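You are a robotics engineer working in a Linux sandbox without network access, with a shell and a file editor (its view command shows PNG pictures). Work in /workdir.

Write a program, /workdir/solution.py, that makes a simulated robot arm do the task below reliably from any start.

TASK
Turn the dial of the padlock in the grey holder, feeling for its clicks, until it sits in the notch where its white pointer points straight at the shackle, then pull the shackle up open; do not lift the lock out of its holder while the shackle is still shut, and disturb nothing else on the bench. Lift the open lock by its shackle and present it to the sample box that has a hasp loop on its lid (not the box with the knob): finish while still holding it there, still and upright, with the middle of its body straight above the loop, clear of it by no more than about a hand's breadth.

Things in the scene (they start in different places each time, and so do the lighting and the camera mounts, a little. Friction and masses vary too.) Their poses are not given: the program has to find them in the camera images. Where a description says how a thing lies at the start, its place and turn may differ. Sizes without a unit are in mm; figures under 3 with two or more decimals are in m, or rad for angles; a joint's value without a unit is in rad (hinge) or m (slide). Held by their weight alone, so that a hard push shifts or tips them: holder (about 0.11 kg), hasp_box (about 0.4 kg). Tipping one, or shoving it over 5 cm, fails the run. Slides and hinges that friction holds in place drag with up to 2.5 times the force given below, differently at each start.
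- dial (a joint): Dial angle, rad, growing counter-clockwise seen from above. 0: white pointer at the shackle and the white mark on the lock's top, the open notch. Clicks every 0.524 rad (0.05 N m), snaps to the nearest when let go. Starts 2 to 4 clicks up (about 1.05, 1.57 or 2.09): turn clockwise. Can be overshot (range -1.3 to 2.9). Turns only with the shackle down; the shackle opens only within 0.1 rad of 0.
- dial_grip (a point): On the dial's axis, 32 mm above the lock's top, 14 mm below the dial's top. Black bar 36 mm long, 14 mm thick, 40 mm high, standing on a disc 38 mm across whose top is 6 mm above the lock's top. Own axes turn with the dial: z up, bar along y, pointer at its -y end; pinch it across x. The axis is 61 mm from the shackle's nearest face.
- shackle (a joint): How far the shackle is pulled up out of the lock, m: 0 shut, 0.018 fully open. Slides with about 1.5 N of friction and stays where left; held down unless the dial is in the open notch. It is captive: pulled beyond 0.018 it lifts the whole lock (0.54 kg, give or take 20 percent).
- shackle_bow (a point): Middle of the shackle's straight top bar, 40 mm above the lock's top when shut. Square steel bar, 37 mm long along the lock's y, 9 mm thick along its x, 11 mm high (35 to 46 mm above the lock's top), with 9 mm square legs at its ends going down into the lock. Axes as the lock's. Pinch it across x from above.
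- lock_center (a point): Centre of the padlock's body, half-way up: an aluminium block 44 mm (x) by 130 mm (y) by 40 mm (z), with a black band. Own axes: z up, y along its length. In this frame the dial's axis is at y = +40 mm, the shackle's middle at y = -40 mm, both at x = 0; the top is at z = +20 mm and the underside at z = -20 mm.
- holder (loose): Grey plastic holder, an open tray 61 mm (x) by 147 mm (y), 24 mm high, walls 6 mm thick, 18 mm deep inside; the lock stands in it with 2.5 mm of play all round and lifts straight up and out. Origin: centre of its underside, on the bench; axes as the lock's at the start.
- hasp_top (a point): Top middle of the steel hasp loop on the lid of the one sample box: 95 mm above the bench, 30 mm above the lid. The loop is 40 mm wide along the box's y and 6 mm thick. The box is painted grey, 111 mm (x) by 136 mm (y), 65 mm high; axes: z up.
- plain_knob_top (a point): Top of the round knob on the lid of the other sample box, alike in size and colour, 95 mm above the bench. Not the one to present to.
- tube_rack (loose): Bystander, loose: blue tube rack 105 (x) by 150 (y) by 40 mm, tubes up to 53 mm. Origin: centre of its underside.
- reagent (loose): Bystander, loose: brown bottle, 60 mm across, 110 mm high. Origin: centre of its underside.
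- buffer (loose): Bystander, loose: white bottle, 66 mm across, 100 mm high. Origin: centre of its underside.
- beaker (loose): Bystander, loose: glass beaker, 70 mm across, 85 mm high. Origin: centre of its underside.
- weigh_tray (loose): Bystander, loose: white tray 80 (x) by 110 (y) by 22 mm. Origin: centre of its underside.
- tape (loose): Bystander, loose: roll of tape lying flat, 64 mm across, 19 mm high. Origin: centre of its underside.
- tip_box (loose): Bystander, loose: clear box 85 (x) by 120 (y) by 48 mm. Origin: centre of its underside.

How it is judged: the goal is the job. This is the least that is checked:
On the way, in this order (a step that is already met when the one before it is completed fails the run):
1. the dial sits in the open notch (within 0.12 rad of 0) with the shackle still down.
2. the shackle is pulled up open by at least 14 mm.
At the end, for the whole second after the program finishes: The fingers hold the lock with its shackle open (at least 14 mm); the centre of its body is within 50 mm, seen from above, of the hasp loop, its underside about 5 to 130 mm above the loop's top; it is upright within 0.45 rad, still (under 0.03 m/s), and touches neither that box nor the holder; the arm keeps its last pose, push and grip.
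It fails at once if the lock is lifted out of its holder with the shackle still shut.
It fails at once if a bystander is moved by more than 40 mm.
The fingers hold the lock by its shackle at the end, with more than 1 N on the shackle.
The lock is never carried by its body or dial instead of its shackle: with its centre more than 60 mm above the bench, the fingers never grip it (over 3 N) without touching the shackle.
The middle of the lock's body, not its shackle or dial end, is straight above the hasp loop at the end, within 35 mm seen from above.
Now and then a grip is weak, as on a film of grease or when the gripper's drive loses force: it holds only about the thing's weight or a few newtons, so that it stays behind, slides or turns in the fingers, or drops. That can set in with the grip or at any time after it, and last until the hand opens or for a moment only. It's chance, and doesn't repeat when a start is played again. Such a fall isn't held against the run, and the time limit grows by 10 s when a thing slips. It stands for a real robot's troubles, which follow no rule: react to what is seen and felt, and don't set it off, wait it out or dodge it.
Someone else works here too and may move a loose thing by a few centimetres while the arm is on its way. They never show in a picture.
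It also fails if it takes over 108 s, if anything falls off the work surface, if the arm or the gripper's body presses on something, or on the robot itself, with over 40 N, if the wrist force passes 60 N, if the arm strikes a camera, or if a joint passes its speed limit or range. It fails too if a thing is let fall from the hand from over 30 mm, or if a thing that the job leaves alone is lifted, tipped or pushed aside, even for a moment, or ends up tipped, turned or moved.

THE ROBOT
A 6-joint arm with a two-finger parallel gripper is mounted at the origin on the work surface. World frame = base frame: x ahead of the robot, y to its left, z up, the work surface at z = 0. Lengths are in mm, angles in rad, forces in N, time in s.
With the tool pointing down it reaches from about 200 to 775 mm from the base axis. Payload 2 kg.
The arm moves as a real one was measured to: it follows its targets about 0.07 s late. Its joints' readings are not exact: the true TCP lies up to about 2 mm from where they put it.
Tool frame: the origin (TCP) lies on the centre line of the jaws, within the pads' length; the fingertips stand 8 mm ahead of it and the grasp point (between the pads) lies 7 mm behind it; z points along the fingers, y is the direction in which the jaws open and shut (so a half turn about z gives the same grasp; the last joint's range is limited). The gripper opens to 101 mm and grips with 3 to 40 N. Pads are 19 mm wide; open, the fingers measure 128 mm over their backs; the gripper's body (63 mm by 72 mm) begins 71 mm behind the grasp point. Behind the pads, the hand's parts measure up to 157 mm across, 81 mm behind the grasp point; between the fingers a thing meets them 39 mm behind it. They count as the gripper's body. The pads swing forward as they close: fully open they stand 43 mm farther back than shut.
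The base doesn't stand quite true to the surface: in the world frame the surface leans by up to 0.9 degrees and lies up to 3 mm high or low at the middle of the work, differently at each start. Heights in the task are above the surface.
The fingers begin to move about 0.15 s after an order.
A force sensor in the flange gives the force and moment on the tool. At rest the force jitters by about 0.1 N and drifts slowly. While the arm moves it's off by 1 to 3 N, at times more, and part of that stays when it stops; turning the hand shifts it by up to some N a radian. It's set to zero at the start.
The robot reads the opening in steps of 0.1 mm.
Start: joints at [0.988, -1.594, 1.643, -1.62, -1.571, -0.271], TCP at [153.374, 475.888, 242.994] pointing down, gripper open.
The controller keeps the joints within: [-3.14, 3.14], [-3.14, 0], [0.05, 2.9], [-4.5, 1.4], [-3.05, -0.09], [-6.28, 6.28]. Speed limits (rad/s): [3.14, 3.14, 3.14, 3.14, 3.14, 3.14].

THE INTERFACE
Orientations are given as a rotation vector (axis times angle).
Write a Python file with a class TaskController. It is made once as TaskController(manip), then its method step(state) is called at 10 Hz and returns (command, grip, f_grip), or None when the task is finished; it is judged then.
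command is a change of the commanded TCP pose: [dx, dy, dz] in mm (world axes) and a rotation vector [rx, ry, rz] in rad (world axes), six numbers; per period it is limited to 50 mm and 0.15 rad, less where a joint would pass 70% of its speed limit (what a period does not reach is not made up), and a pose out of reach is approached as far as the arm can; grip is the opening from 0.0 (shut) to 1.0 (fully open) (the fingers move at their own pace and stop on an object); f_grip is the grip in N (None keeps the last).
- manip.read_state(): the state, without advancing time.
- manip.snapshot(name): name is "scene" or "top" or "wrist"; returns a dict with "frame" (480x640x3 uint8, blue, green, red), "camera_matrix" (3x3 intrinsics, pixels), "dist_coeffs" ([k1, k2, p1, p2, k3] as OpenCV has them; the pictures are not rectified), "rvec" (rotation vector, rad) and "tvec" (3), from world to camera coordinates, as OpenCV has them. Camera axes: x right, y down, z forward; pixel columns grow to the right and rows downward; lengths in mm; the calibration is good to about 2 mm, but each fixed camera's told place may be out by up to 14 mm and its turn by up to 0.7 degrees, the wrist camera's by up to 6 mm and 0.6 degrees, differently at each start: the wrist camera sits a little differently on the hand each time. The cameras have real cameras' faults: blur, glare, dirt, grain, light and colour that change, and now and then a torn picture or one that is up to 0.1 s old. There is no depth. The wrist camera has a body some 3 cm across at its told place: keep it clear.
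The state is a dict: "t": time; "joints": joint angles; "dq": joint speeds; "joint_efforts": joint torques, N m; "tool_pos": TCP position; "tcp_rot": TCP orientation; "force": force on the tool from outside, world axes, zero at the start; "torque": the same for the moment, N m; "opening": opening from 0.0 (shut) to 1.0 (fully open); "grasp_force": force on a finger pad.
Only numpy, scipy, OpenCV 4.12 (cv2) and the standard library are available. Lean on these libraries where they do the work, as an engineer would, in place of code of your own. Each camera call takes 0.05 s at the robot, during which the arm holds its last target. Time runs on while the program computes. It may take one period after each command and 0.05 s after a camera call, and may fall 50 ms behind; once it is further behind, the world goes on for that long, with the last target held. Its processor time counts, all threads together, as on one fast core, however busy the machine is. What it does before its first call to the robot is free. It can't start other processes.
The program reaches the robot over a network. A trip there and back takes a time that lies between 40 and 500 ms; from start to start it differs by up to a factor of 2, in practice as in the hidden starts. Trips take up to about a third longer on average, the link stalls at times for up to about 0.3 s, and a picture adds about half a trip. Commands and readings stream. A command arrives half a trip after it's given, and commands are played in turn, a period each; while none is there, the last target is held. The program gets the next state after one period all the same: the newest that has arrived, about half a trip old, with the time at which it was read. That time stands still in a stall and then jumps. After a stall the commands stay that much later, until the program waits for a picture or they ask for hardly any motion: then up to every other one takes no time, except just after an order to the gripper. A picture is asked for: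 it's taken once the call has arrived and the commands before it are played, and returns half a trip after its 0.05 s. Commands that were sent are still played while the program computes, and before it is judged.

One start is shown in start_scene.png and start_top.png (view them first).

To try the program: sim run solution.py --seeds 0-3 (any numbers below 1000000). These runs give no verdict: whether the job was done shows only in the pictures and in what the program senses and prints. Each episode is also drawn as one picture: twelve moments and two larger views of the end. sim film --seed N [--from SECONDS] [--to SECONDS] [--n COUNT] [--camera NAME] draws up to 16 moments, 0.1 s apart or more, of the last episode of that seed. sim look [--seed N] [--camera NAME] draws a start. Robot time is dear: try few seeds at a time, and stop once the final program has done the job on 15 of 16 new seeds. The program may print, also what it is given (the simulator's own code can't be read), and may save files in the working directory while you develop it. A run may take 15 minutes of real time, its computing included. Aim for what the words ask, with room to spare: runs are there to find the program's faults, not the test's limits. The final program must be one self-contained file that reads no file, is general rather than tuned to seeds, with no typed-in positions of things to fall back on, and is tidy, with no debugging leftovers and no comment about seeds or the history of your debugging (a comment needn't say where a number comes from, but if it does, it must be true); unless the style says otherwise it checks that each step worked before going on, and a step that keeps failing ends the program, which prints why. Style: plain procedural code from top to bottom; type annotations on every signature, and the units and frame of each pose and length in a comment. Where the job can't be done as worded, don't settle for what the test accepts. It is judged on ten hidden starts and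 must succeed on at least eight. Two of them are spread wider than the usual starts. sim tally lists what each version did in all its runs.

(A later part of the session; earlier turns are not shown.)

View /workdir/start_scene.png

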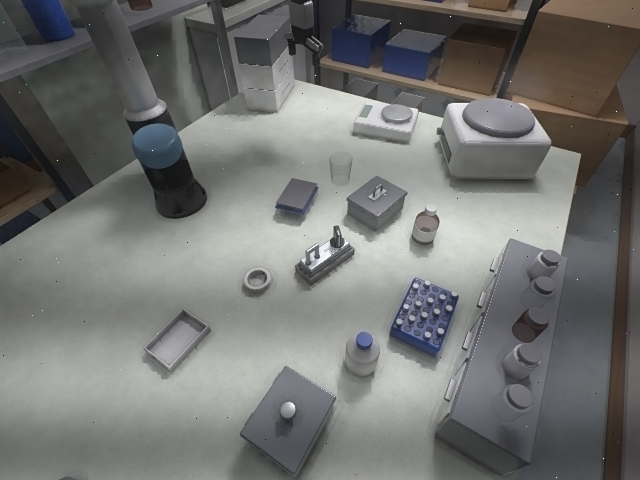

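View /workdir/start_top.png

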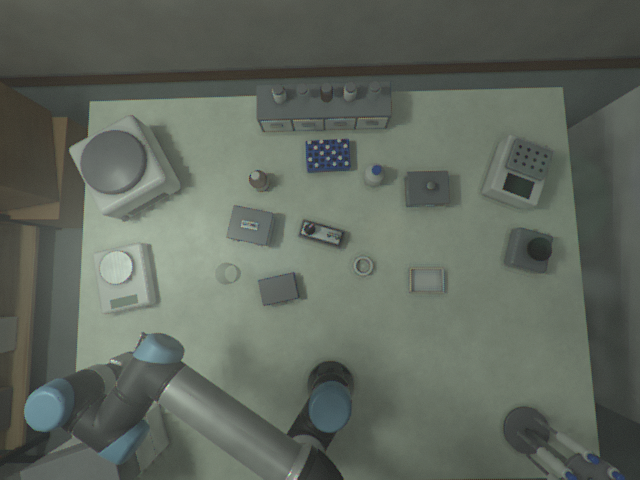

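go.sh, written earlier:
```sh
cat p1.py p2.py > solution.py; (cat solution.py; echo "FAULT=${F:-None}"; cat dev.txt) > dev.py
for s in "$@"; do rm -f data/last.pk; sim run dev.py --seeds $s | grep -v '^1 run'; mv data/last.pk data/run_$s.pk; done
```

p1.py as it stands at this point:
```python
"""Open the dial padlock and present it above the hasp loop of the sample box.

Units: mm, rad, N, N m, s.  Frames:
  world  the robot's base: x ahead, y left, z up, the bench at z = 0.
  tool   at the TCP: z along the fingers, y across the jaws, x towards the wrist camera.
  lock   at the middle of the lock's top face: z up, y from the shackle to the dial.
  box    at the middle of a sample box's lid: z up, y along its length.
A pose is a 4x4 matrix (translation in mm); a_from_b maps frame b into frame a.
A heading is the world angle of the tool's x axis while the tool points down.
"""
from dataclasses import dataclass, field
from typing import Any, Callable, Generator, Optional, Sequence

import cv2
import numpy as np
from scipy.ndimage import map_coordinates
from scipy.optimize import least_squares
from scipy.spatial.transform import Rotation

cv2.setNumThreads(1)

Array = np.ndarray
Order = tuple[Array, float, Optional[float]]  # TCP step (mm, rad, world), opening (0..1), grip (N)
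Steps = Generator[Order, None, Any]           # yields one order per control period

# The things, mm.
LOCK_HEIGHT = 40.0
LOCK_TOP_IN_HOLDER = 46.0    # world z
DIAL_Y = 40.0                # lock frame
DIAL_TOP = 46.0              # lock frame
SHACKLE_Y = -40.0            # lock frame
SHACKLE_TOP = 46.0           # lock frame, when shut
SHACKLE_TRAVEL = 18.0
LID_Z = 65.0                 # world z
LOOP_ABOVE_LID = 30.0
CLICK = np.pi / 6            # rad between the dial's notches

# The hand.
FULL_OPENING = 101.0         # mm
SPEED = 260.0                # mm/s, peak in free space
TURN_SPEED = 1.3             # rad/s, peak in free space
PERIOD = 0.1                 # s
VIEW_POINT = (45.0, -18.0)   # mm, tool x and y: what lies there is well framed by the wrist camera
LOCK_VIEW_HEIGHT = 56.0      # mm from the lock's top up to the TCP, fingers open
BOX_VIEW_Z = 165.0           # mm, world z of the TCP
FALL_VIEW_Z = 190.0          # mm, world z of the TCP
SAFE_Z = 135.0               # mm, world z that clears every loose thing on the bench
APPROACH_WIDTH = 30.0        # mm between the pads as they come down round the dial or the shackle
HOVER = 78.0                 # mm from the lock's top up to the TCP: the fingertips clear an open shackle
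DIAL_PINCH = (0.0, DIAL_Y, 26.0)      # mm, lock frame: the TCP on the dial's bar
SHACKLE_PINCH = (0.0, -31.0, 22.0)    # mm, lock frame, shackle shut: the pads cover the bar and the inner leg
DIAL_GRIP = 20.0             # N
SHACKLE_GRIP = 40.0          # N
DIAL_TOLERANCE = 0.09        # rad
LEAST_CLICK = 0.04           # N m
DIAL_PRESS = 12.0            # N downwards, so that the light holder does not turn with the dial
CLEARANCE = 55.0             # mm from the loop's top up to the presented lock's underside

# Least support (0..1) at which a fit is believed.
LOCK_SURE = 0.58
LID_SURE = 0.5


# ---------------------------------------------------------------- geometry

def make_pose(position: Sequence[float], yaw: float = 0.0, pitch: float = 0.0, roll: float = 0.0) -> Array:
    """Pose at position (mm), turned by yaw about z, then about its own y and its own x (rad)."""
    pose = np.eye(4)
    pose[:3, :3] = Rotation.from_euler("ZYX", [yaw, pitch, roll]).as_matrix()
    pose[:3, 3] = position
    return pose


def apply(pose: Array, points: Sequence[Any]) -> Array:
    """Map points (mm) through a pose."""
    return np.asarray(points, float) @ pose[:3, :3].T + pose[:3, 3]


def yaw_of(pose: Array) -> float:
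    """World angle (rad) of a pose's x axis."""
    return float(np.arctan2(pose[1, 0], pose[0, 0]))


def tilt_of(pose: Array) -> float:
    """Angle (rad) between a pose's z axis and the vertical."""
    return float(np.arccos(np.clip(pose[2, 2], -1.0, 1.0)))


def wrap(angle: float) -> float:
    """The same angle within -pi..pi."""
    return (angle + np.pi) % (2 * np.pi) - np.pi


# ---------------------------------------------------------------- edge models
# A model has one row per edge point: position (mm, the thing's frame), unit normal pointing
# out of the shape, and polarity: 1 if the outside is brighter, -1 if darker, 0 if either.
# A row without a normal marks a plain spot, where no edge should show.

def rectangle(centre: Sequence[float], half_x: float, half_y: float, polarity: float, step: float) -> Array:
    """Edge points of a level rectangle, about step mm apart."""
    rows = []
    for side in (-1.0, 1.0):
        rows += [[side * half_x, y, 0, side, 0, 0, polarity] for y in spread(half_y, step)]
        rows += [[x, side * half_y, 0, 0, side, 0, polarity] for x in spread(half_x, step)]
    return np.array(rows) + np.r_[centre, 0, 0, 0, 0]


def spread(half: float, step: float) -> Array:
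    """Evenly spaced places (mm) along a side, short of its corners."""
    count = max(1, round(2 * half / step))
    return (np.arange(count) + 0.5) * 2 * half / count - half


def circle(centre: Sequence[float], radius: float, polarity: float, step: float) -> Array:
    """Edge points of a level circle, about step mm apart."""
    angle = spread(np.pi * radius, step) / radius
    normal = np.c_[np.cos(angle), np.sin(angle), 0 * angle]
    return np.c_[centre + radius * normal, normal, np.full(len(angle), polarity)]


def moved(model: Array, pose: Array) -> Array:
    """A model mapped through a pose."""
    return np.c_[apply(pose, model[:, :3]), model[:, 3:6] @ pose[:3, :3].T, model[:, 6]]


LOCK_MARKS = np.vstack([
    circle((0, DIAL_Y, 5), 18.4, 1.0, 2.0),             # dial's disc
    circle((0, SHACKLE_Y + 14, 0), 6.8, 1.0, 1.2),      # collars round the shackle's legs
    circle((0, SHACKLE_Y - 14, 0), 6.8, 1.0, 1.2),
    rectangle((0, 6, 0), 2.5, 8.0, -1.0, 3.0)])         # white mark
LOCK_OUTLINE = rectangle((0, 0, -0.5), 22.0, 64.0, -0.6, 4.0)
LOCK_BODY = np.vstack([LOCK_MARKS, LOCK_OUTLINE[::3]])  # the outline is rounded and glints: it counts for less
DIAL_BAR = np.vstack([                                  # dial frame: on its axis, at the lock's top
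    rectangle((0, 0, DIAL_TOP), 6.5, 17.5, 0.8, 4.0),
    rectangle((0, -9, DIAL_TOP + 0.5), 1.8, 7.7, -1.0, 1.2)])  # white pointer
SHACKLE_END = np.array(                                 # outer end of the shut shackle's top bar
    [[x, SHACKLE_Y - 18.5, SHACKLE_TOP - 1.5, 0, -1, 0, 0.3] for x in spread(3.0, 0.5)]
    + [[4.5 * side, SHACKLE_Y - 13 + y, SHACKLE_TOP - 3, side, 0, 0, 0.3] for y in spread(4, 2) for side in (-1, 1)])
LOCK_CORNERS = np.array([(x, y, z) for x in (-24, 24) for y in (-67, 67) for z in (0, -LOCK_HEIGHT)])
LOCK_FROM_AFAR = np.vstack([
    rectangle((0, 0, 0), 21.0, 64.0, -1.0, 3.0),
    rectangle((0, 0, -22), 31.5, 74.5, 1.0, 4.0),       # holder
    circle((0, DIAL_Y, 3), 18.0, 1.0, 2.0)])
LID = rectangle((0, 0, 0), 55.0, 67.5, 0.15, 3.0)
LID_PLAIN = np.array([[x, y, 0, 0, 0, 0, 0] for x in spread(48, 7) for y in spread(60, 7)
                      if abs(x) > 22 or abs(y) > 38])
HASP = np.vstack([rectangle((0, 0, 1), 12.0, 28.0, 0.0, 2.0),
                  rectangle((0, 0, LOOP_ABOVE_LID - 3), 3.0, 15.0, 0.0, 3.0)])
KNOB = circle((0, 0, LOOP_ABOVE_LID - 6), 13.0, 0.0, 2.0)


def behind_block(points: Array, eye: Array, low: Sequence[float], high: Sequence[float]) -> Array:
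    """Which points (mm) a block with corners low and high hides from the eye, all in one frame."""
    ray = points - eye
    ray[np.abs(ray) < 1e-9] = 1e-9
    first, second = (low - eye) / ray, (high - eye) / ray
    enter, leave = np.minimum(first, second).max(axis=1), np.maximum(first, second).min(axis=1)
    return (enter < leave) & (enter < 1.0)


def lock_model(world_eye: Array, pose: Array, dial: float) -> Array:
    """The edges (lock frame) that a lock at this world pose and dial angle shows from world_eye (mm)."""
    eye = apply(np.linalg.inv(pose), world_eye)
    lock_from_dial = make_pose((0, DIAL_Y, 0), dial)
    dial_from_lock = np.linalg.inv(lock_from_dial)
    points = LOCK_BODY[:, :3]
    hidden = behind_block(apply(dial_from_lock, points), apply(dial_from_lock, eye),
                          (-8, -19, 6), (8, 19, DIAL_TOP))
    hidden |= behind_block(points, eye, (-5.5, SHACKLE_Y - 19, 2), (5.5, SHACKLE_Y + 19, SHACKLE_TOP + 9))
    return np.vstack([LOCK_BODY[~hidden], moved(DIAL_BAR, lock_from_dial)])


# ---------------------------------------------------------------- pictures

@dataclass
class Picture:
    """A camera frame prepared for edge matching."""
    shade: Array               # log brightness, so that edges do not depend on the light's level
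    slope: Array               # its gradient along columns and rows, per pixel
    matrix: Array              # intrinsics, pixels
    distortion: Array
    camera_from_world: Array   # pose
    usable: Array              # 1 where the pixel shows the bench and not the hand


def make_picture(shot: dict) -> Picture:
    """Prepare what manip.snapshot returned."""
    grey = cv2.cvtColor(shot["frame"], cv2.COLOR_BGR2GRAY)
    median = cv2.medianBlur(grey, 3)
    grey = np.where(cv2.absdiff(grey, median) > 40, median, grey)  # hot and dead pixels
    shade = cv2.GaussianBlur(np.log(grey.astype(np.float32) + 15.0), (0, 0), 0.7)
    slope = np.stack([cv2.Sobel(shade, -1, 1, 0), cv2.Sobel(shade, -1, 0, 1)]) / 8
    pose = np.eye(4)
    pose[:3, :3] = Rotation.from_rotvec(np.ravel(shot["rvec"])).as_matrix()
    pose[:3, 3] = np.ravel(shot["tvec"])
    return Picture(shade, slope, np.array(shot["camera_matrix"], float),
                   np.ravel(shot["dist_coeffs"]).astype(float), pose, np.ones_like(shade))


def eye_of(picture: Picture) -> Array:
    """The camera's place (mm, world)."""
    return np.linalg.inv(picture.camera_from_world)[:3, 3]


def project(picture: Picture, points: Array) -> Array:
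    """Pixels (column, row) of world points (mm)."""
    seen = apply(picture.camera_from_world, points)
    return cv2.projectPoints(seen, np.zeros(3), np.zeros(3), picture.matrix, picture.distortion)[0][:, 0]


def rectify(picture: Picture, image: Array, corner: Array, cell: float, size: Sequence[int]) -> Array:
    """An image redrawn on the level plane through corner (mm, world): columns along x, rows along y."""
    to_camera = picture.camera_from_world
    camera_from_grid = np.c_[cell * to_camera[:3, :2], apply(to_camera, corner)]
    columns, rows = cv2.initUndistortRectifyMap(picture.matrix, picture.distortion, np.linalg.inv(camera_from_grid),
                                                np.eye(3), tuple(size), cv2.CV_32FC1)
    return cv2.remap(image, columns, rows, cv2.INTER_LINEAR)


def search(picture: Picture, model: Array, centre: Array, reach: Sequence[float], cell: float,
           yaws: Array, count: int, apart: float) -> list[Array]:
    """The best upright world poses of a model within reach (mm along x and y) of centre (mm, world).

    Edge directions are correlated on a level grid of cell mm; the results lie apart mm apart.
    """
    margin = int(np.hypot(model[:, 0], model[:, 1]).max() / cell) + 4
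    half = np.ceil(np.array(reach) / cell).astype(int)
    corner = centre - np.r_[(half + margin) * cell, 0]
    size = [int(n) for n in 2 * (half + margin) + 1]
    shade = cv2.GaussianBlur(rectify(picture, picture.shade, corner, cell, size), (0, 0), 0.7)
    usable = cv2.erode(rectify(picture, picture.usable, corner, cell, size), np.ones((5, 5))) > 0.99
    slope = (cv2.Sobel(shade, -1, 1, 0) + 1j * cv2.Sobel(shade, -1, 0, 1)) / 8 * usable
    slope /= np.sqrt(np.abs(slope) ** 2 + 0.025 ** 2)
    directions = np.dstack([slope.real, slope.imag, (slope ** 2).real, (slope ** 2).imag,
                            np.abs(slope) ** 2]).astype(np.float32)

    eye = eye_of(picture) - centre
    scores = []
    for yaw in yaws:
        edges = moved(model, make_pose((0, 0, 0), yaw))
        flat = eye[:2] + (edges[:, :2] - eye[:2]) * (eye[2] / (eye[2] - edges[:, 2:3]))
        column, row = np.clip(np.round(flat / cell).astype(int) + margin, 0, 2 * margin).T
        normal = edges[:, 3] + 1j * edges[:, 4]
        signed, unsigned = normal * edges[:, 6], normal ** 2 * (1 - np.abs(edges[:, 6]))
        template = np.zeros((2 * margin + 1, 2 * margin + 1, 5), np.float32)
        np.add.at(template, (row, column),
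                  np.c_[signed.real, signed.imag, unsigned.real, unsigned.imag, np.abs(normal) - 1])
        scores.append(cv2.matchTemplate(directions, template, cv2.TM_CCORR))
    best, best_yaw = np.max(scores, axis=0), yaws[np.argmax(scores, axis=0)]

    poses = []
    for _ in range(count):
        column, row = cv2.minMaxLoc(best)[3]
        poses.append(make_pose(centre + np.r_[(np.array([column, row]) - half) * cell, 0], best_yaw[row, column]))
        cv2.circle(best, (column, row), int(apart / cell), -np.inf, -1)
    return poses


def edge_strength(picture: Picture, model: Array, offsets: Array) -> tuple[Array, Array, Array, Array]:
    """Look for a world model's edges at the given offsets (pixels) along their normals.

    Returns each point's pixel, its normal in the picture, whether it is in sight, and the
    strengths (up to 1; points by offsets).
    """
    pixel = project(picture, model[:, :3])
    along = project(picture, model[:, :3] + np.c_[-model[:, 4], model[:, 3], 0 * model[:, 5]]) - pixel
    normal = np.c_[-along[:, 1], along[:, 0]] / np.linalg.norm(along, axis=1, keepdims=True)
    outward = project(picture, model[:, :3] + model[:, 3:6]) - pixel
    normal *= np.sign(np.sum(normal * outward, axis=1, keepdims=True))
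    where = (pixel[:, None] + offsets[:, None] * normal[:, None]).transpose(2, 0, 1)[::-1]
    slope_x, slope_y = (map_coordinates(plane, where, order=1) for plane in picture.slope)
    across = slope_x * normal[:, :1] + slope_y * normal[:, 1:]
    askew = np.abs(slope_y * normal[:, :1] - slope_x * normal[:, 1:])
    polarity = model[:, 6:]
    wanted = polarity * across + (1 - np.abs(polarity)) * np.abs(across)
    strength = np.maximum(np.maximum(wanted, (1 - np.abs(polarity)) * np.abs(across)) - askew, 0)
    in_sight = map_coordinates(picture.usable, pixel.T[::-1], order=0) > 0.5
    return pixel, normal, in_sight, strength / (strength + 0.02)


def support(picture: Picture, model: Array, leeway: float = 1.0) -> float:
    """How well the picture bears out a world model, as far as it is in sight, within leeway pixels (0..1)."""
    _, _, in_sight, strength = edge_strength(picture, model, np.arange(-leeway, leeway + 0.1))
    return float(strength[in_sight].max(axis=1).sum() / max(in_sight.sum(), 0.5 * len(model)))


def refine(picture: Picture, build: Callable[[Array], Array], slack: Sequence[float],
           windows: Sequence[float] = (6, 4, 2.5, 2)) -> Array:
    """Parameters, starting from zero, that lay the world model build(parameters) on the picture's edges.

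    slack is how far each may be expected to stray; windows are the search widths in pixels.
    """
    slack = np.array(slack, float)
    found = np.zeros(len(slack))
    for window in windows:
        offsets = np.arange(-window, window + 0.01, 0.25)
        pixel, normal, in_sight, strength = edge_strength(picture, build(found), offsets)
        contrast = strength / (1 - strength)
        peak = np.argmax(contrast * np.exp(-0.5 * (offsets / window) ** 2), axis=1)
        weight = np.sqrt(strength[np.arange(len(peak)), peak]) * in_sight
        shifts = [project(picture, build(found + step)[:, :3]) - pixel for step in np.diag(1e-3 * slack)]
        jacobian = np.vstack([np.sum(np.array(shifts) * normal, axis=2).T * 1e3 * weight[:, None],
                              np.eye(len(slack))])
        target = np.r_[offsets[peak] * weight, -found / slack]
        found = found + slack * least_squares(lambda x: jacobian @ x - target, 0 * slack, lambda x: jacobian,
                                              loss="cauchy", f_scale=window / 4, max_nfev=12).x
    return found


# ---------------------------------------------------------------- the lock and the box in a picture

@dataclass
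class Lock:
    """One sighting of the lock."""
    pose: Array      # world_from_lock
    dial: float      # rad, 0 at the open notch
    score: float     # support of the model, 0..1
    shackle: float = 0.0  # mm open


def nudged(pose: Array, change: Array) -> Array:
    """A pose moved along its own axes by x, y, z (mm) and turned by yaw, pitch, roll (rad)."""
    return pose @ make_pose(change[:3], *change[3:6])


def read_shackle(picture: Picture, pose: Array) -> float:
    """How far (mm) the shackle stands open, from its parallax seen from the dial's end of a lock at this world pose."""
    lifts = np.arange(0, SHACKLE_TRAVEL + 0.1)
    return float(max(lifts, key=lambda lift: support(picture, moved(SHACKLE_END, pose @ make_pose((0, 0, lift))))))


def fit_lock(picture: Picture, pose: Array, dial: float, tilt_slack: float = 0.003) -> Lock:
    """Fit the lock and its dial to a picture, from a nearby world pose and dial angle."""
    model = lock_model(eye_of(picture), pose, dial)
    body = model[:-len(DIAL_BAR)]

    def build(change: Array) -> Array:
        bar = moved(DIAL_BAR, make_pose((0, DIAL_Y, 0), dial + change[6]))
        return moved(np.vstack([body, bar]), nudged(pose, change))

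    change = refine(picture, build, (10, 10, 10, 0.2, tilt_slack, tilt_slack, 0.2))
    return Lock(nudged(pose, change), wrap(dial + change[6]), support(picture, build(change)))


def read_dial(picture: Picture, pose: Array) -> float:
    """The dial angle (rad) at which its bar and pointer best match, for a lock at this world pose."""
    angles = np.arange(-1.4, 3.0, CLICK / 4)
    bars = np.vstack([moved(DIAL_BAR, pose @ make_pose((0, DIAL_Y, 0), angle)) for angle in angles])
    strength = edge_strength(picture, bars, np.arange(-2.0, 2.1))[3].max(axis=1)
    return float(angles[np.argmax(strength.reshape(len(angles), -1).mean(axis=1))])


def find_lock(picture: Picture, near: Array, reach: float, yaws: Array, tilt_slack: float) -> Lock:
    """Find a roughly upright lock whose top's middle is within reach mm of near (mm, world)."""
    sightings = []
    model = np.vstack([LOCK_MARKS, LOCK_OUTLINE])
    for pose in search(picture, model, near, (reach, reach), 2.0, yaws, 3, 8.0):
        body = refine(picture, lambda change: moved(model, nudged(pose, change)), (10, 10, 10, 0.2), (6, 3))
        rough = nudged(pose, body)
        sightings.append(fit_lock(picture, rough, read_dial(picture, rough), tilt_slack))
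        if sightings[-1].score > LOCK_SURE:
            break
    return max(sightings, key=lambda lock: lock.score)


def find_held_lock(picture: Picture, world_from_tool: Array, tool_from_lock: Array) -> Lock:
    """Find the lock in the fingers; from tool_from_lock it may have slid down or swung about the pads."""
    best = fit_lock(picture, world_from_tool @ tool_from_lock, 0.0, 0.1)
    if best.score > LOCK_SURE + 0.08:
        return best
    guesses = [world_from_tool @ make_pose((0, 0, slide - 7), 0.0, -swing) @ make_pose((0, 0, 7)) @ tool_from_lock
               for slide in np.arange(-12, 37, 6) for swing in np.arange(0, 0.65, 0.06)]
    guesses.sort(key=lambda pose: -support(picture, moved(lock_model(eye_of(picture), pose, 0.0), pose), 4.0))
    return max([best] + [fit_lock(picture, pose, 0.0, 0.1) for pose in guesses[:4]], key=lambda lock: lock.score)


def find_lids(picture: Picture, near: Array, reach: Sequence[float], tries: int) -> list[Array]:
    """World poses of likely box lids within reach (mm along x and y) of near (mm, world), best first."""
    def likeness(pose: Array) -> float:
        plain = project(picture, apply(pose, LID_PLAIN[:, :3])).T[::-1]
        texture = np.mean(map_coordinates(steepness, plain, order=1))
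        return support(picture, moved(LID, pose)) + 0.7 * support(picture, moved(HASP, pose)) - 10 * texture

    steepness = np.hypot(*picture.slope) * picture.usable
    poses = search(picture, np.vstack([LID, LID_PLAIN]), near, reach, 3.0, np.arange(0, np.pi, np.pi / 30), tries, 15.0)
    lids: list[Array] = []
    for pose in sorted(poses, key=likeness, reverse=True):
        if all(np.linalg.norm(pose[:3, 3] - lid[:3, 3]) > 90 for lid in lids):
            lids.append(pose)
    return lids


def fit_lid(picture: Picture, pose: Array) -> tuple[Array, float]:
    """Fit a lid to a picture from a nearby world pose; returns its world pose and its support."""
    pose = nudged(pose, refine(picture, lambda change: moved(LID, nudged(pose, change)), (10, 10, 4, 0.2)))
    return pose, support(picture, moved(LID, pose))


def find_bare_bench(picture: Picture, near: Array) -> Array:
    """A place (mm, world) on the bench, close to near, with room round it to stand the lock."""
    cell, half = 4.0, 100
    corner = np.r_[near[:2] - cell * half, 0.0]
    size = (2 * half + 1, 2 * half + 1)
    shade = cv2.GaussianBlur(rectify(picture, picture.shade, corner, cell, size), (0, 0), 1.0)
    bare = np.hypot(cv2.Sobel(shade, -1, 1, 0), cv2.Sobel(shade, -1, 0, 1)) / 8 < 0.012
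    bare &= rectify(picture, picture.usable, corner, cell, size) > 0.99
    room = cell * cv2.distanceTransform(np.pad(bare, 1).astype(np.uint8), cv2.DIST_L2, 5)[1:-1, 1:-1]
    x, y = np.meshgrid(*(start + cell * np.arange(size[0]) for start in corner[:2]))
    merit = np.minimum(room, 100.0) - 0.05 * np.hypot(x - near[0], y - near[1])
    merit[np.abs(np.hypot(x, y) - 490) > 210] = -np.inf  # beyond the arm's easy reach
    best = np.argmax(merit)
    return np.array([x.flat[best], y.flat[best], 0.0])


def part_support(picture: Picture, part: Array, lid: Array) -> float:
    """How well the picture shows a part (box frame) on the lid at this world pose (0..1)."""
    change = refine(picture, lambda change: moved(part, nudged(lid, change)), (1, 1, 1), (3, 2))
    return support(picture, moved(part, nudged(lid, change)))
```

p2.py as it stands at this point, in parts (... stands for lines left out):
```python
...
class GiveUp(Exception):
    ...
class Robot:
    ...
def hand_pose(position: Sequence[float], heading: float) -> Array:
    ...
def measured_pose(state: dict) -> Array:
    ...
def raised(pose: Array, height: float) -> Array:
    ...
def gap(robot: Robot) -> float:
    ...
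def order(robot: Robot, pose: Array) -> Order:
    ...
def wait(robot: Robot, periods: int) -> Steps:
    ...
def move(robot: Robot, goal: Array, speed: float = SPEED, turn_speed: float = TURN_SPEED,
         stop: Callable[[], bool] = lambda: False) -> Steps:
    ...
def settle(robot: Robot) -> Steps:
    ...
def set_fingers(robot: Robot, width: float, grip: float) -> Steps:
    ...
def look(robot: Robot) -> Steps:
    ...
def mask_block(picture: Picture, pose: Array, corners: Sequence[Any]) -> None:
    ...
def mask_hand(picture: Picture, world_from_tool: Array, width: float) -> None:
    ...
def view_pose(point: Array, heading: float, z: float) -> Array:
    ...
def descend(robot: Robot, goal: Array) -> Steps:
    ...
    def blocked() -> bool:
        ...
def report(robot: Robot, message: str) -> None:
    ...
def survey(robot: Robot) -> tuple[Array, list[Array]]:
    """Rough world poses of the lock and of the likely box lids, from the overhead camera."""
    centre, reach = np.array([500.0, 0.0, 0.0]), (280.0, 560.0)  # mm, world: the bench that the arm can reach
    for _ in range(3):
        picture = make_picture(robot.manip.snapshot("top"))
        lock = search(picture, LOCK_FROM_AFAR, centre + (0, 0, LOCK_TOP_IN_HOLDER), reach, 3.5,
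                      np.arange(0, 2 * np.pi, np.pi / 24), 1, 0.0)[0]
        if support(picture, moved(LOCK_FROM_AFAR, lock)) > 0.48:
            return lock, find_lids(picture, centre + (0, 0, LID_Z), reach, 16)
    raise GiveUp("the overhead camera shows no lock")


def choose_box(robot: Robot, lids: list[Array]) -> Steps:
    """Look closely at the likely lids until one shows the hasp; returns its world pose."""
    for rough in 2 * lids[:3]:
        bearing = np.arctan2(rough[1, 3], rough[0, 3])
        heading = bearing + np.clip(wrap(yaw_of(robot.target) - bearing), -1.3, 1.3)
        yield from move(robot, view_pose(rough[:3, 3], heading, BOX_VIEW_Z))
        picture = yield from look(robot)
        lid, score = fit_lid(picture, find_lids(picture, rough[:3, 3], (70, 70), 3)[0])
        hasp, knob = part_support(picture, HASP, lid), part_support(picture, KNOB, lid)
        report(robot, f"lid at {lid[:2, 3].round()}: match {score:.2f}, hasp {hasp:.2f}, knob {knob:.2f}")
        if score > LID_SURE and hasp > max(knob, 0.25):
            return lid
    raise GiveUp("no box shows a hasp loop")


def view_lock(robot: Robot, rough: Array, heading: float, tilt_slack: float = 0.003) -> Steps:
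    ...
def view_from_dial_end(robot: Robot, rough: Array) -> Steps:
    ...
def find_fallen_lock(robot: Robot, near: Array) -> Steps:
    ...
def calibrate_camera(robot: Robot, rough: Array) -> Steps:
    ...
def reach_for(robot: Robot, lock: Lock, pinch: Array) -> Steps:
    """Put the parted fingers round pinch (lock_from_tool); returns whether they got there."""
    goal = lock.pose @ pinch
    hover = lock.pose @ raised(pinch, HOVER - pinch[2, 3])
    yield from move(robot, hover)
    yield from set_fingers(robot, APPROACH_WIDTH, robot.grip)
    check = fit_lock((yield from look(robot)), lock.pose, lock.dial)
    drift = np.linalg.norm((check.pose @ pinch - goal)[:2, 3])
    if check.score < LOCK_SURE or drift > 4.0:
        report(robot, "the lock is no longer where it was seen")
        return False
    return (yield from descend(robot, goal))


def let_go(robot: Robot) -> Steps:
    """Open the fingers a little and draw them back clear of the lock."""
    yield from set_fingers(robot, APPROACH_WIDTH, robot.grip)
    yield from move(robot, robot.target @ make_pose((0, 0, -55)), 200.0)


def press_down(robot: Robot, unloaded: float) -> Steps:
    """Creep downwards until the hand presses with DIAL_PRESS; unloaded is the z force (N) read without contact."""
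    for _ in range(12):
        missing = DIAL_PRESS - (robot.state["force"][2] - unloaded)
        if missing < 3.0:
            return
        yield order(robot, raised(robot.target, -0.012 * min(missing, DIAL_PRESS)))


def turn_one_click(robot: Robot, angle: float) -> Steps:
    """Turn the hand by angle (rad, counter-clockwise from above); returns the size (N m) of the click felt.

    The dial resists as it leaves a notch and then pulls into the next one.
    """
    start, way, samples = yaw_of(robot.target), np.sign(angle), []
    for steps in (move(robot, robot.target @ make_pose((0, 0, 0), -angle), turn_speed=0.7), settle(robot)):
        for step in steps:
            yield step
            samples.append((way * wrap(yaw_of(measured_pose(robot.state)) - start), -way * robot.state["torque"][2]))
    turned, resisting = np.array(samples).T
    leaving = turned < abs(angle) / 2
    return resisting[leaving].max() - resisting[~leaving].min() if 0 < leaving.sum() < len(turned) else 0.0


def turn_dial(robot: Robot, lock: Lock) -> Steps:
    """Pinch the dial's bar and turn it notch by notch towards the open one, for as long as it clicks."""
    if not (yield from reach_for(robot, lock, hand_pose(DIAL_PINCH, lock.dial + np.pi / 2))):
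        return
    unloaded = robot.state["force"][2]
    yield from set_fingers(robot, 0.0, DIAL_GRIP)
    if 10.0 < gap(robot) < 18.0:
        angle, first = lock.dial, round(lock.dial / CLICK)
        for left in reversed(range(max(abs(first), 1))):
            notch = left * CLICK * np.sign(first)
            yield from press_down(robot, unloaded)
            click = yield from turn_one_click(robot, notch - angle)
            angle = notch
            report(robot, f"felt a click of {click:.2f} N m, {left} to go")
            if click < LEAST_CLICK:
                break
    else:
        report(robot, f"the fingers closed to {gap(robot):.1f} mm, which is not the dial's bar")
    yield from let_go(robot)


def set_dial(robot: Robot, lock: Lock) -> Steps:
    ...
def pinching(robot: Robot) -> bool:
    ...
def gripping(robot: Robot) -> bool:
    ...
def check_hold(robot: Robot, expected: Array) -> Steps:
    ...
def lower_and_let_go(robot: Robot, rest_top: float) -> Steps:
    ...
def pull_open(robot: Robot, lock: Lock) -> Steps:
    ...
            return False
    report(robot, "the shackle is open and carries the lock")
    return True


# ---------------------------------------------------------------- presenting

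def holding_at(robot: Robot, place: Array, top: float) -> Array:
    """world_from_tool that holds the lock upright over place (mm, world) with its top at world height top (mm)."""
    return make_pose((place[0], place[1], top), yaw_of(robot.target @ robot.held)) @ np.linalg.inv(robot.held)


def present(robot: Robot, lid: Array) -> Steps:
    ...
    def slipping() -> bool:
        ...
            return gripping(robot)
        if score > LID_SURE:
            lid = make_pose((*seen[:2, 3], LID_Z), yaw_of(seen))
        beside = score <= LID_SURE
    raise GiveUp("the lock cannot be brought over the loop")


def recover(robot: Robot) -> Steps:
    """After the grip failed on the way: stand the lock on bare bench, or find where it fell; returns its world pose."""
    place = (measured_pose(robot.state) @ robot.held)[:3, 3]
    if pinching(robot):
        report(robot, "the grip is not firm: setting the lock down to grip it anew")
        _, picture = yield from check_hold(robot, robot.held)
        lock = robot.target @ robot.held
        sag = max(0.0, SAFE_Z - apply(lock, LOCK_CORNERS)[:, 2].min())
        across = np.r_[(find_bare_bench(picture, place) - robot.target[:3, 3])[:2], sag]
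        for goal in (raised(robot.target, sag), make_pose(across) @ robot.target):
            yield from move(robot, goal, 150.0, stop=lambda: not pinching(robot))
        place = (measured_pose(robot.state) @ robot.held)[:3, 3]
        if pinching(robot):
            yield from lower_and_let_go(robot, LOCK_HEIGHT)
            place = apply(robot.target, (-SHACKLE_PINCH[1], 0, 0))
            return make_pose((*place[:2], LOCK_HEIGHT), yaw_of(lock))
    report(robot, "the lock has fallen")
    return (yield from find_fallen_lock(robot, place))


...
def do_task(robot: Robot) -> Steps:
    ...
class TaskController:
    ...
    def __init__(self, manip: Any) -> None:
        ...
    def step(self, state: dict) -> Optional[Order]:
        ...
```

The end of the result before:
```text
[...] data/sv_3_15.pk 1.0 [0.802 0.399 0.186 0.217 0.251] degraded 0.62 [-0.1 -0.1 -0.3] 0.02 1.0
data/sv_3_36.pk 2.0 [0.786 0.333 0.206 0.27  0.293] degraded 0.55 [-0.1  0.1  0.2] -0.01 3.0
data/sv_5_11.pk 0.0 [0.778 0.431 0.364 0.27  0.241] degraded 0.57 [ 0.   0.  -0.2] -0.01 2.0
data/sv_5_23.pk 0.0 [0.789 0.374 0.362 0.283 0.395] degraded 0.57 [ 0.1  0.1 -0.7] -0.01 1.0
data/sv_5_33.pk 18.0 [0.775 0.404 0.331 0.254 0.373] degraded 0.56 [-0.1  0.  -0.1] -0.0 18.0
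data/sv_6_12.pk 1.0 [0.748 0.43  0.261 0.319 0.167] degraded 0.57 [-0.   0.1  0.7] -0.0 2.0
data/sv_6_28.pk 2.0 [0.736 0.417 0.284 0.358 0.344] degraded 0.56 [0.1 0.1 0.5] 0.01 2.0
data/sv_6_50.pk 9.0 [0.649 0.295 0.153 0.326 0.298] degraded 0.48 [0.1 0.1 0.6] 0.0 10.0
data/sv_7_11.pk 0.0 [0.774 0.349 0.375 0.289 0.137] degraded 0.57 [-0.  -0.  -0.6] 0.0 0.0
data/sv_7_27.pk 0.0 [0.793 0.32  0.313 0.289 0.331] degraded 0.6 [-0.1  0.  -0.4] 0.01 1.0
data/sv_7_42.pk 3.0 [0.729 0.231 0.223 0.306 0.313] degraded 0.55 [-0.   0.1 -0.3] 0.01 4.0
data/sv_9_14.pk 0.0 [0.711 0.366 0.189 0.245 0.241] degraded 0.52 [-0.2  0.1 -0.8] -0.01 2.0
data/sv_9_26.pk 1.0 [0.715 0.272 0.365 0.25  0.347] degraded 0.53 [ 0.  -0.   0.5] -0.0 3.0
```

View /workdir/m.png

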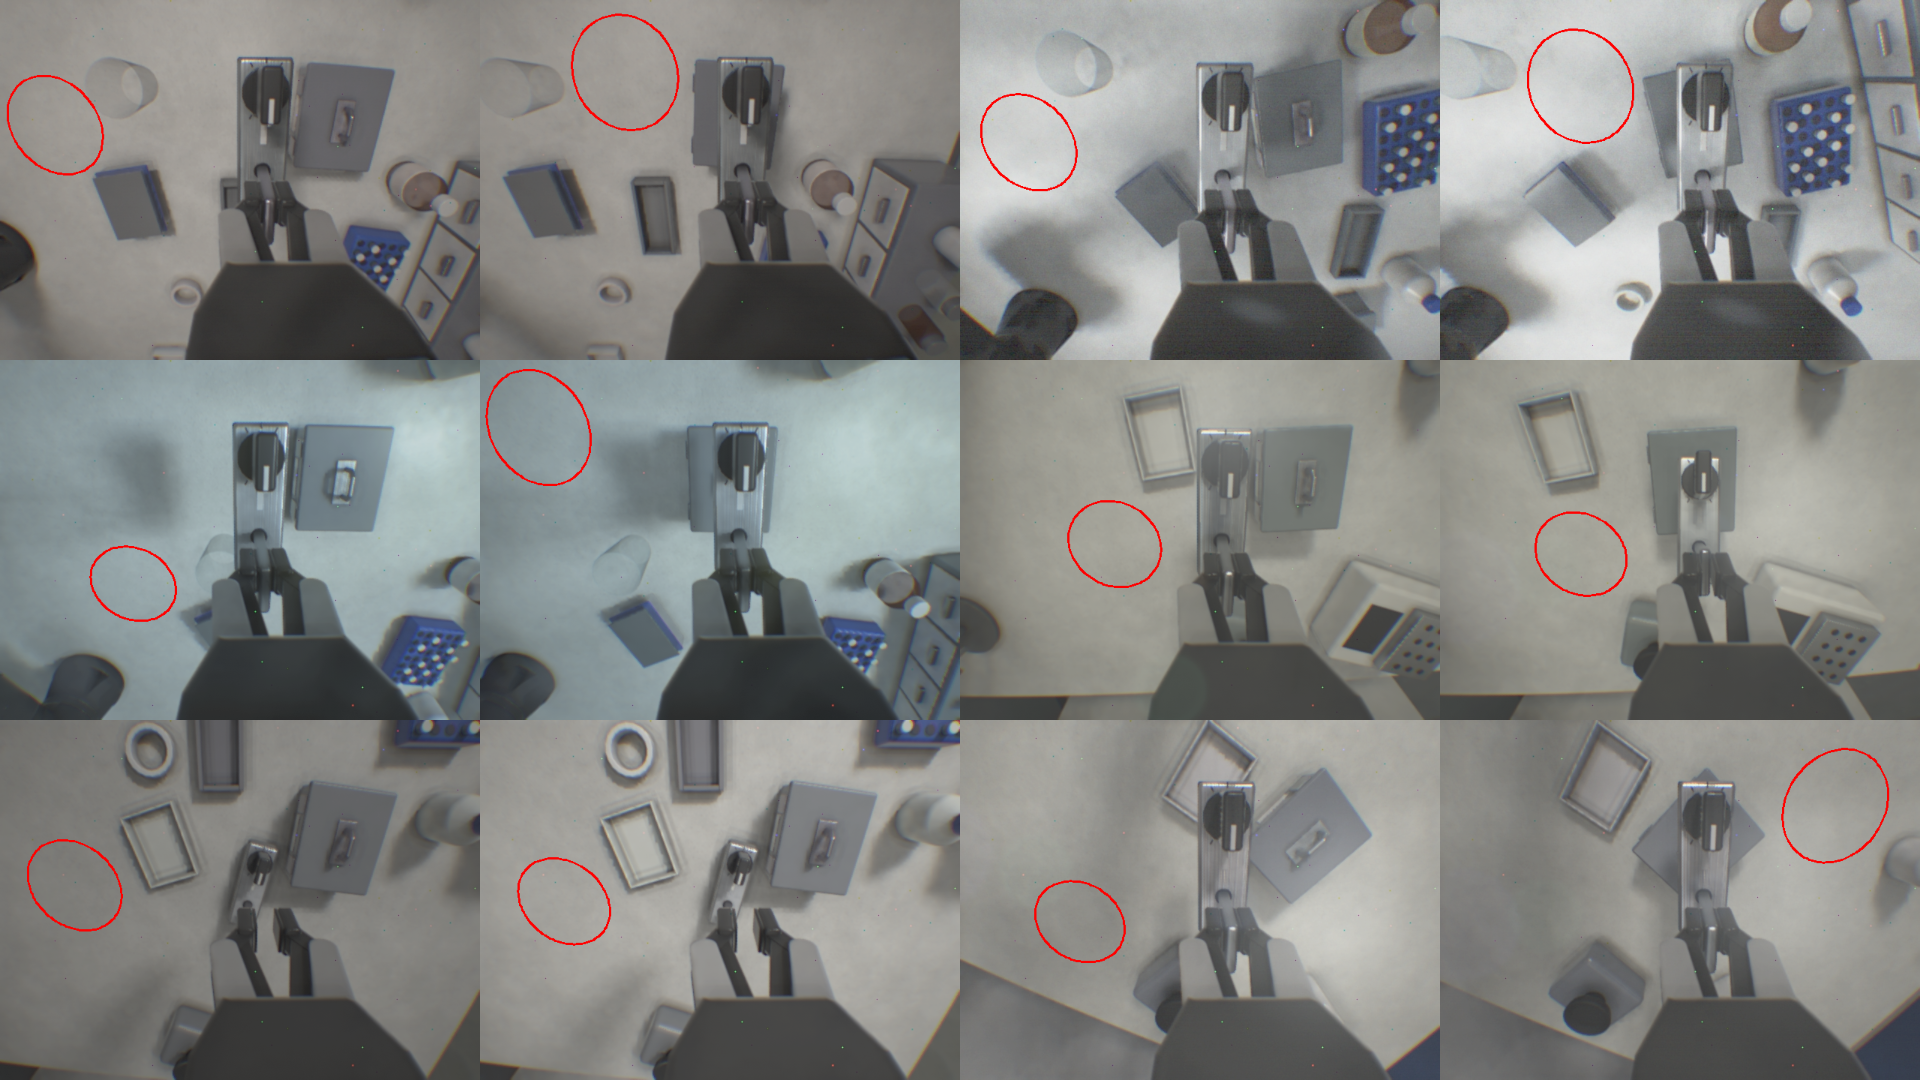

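```bash
cd /workdir; python3 - <<'E'
s=open('p1.py').read()
s=s.replace("""# Least support (0..1) at which a fit is believed.
LOCK_SURE = 0.58
LID_SURE = 0.5
""","""# Support (0..1) that a fit needs.
LOCK_SURE = 0.5              # to be believed
LOCK_CLEAR = 0.65            # to need no comparing with other fits
LID_SURE = 0.48
""")
s=s.replace("if sightings[-1].score > LOCK_SURE:","if sightings[-1].score > LOCK_CLEAR:").replace("best.score > LOCK_SURE + 0.08","best.score > LOCK_CLEAR")
s=s.replace('''def find_bare_bench(''','''def spot_lid(picture: Picture, last: Array) -> Optional[Array]:
    """The world pose of the lid last seen at this world pose, or None if it does not show."""
    fits = [fit_lid(picture, guess) for guess in [last] + find_lids(picture, last[:3, 3], (70, 70), 3)]
    best = max(fits, key=lambda fit: fit[1])
    pose, score = best if best[1] > fits[0][1] + 0.05 else fits[0]
    return make_pose((*pose[:2, 3], LID_Z), yaw_of(pose)) if score > LID_SURE else None


def find_bare_bench(''')
s=s.replace('''def wrap(''','''def apart(first: Array, second: Array) -> float:
    """Distance (mm) between two world poses, seen from above."""
    return float(np.linalg.norm(first[:2, 3] - second[:2, 3]))


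def wrap(''')
s=s.replace("count: int, apart: float)","count: int, spacing: float)").replace("the results lie apart mm apart","the results lie spacing mm apart").replace("int(apart / cell)","int(spacing / cell)")
s=s.replace("np.linalg.norm(pose[:3, 3] - lid[:3, 3]) > 90","apart(pose, lid) > 90")
s=s.replace("/ 8 < 0.012","/ 8 < 0.01")
open('p1.py','w').write(s)

s=open('p2.py').read()
a=s.index("    for _ in range(3):\n        picture = make_picture(robot.manip.snapshot(\"top\"))"); b=s.index("def choose_box")
s=s[:a]+'''    tries = []
    for _ in range(3):
        picture = make_picture(robot.manip.snapshot("top"))
        lock = search(picture, LOCK_FROM_AFAR, centre + (0, 0, LOCK_TOP_IN_HOLDER), reach, 3.5,
                      np.arange(0, 2 * np.pi, np.pi / 24), 1, 0.0)[0]
        tries.append((support(picture, moved(LOCK_FROM_AFAR, lock)), lock, picture))
        if tries[-1][0] > LOCK_CLEAR:
            break
    score, lock, picture = max(tries, key=lambda found: found[0])
    if score < 0.35:
        raise GiveUp("the overhead camera shows no lock")
    return lock, find_lids(picture, centre + (0, 0, LID_Z), reach, 16)


'''+s[b:]
s=s.replace("drift = np.linalg.norm((check.pose @ pinch - goal)[:2, 3])\n    if check.score < LOCK_SURE or drift > 4.0:","if check.score < LOCK_SURE - 0.05 or apart(check.pose @ pinch, goal) > 4.0:")
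a=s.index("def press_down"); b=s.index("def turn_one_click")
s=s[:a]+'''def press_down(robot: Robot, unloaded: float) -> Steps:
    """Creep downwards until the hand presses with about DIAL_PRESS; returns False if the fingers slide instead.

    unloaded is the force (N, world z) that was read without contact.
    """
    for _ in range(20):
        missing = DIAL_PRESS - (robot.state["force"][2] - unloaded)
        if missing < 3.0:
            break
        yield order(robot, raised(robot.target, -0.012 * min(missing, DIAL_PRESS)))
    return missing < DIAL_PRESS / 2


'''+s[b:]
s=s.replace('''            yield from press_down(robot, unloaded)
''','''            if not (yield from press_down(robot, unloaded)):
                report(robot, "the fingers slide on the dial's bar")
                break
''')
a=s.index("def holding_at"); b=s.index("def recover")
s=s[:a]+'''def carry(robot: Robot, place: Array, firm: Array) -> Steps:
    """Carry the lock, upright and at the presenting height, to above place (mm, world).

    Returns a picture from there, or None if the lock is no longer gripped at firm (tool_from_lock).
    """
    for _ in range(3):
        lock = robot.target @ robot.held
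        goal = make_pose((place[0], place[1], PRESENT_TOP), yaw_of(lock)) @ np.linalg.inv(robot.held)
        if PRESENT_TOP - lock[2, 3] > 10.0:
            yield from move(robot, raised(robot.target, PRESENT_TOP - lock[2, 3]), 180.0, stop=lambda: not gripping(robot))
        arrived = yield from move(robot, goal, 220.0, stop=lambda: not gripping(robot))
        good, picture = yield from check_hold(robot, firm)
        if not good:
            break
        if arrived:
            return picture
    return None


def present(robot: Robot, lid: Array) -> Steps:
    """Hold the lock above the loop on the lid last seen at this world pose; returns False if the grip fails.

    The box may have been moved, so it is looked at again: from beside it, where it shows in full,
    and then from above it, where the lock hides most of it.
    """
    firm = robot.held
    towards_base = robot.target[:3, 1] * -np.copysign(1.0, robot.target[:2, 1] @ lid[:2, 3])
    for attempt in range(4):
        picture = yield from carry(robot, lid[:3, 3] + (115.0 + 20 * attempt) * towards_base, firm)
        if picture is None:
            return False
        seen = spot_lid(picture, lid)
        if seen is None:
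            continue
        lid, seen_twice = seen, attempt > 0 and apart(seen, lid) < 10.0
        picture = yield from carry(robot, lid[:3, 3], firm)
        if picture is None:
            return False
        seen = lid if seen_twice else spot_lid(picture, lid)
        if seen is not None and apart(seen, robot.target @ robot.held) < 10.0:
            report(robot, f"lid at {seen[:2, 3].round()}, {apart(seen, robot.target @ robot.held):.0f} mm off the lock's middle")
            yield from wait(robot, 2)
            return gripping(robot)
    raise GiveUp("the box with the hasp is not to be seen under the lock")


'''+s[b:]
open('p2.py','w').write(s)
s=open('p1.py').read()
s=s.replace("presented lock's underside\n","presented lock's underside\nPRESENT_TOP = LID_Z + LOOP_ABOVE_LID + CLEARANCE + LOCK_HEIGHT  # mm, world z of the carried lock's top\n")
open('p1.py','w').write(s)
E
F="(3.7,99,0)" bash go.sh 8; F="(8.3,99,0)" bash go.sh 10
```

```text
seed 8: ran (59.97 s, 2.48 s of it while the program computed)
  peaks (forces smoothed over 0.04 s; joint_speed as a share of its limit): {'wrist_N': 12.91, 'joint_speed': 0.41}; upsets: ['hasp_box was moved 16 mm at 3.2 s']
  printed:
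      3.8 s  lid at [582. 321.]: match 0.72, hasp 0.75, knob 0.32
      7.1 s  lock at [541. 119.  47.], yaw 0.16, dial 1.09, shackle 0 mm: match 0.75
      9.7 s  lock at [537. 118.  46.], yaw 0.16, dial 1.06, shackle 0 mm: match 0.79
     12.4 s  lock at [539. 114.  45.], yaw 0.16, dial 1.04, shackle 0 mm: match 0.78
     12.4 s  wrist camera is off by [2.3 1.7 0.1] mm, misfit 0.2 mm
     20.9 s  felt a click of 0.14 N m, 1 to go
     22.6 s  felt a click of 0.16 N m, 0 to go
     25.0 s  lock at [541. 116.  45.], yaw 0.16, dial -0.01, shackle 2 mm: match 0.78
     31.6 s  lock in hand, 0.6 mm and 0.01 rad from where it should be, grip 34 N: match 0.81
     33.1 s  lock in hand, 2.4 mm and 0.01 rad from where it should be, grip 36 N: match 0.82
     33.1 s  the shackle is open and carries the lock
    FAULT 34.1583
     35.0 s  the shackle is not between the fingers
     35.0 s  the lock has fallen
     43.8 s  lock at [553.  -7.  52.], yaw -0.03, dial -0.01, shackle 1 mm: match 0.69
     50.4 s  lock in hand, 1.6 mm and 0.01 rad from where it should be, grip 34 N: match 0.78
     51.9 s  lock in hand, 1.0 mm and 0.01 rad from where it should be, grip 35 N: match 0.78
     51.9 s  the shackle is open and carries the lock
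     55.8 s  lock in hand, 0.7 mm and 0.01 rad from where it should be, grip 35 N: match 0.80
     57.7 s  lock in hand, 0.6 mm and 0.01 rad from where it should be, grip 35 N: match 0.78
     57.7 s  lid at [584. 323.], 1 mm off the lock's middle
     58.4 s  done: the open lock is held above the hasp loop
seed 8 drawn, picture: /workdir/pics/film_17_8.png
seed 10: ran (44.34 s, 0.62 s of it while the program computed)
  peaks (forces smoothed over 0.04 s; joint_speed as a share of its limit): {'wrist_N': 11.06, 'joint_speed': 0.51}
  printed:
      5.2 s  lid at [ 617. -252.]: match 0.67, hasp 0.71, knob 0.31
      8.5 s  lock at [655.  35.  41.], yaw -0.26, dial 1.61, shackle 0 mm: match 0.81
     11.1 s  lock at [646.  33.  43.], yaw -0.27, dial 1.58, shackle 0 mm: match 0.82
     13.7 s  lock at [646.  24.  43.], yaw -0.27, dial 1.57, shackle 0 mm: match 0.78
     13.7 s  wrist camera is off by [ 5.2  4.6 -3.6] mm, misfit 0.3 mm
     22.6 s  felt a click of 0.09 N m, 2 to go
     24.2 s  felt a click of 0.09 N m, 1 to go
     26.0 s  felt a click of 0.09 N m, 0 to go
     28.5 s  lock at [651.  29.  45.], yaw -0.28, dial 0.01, shackle 0 mm: match 0.79
     35.1 s  lock in hand, 1.2 mm and 0.00 rad from where it should be, grip 34 N: match 0.81
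     36.6 s  lock in hand, 0.6 mm and 0.01 rad from where it should be, grip 36 N: match 0.80
     36.6 s  the shackle is open and carries the lock
     40.3 s  lock in hand, 0.3 mm and 0.00 rad from where it should be, grip 36 N: match 0.78
     42.1 s  lock in hand, 0.2 mm and 0.00 rad from where it should be, grip 36 N: match 0.78
     42.1 s  lid at [ 623. -251.], 1 mm off the lock's middle
    FAULT 42.0917
     42.8 s  done: the open lock is held above the hasp loop
seed 10 drawn, picture: /workdir/pics/film_18_10.png
```

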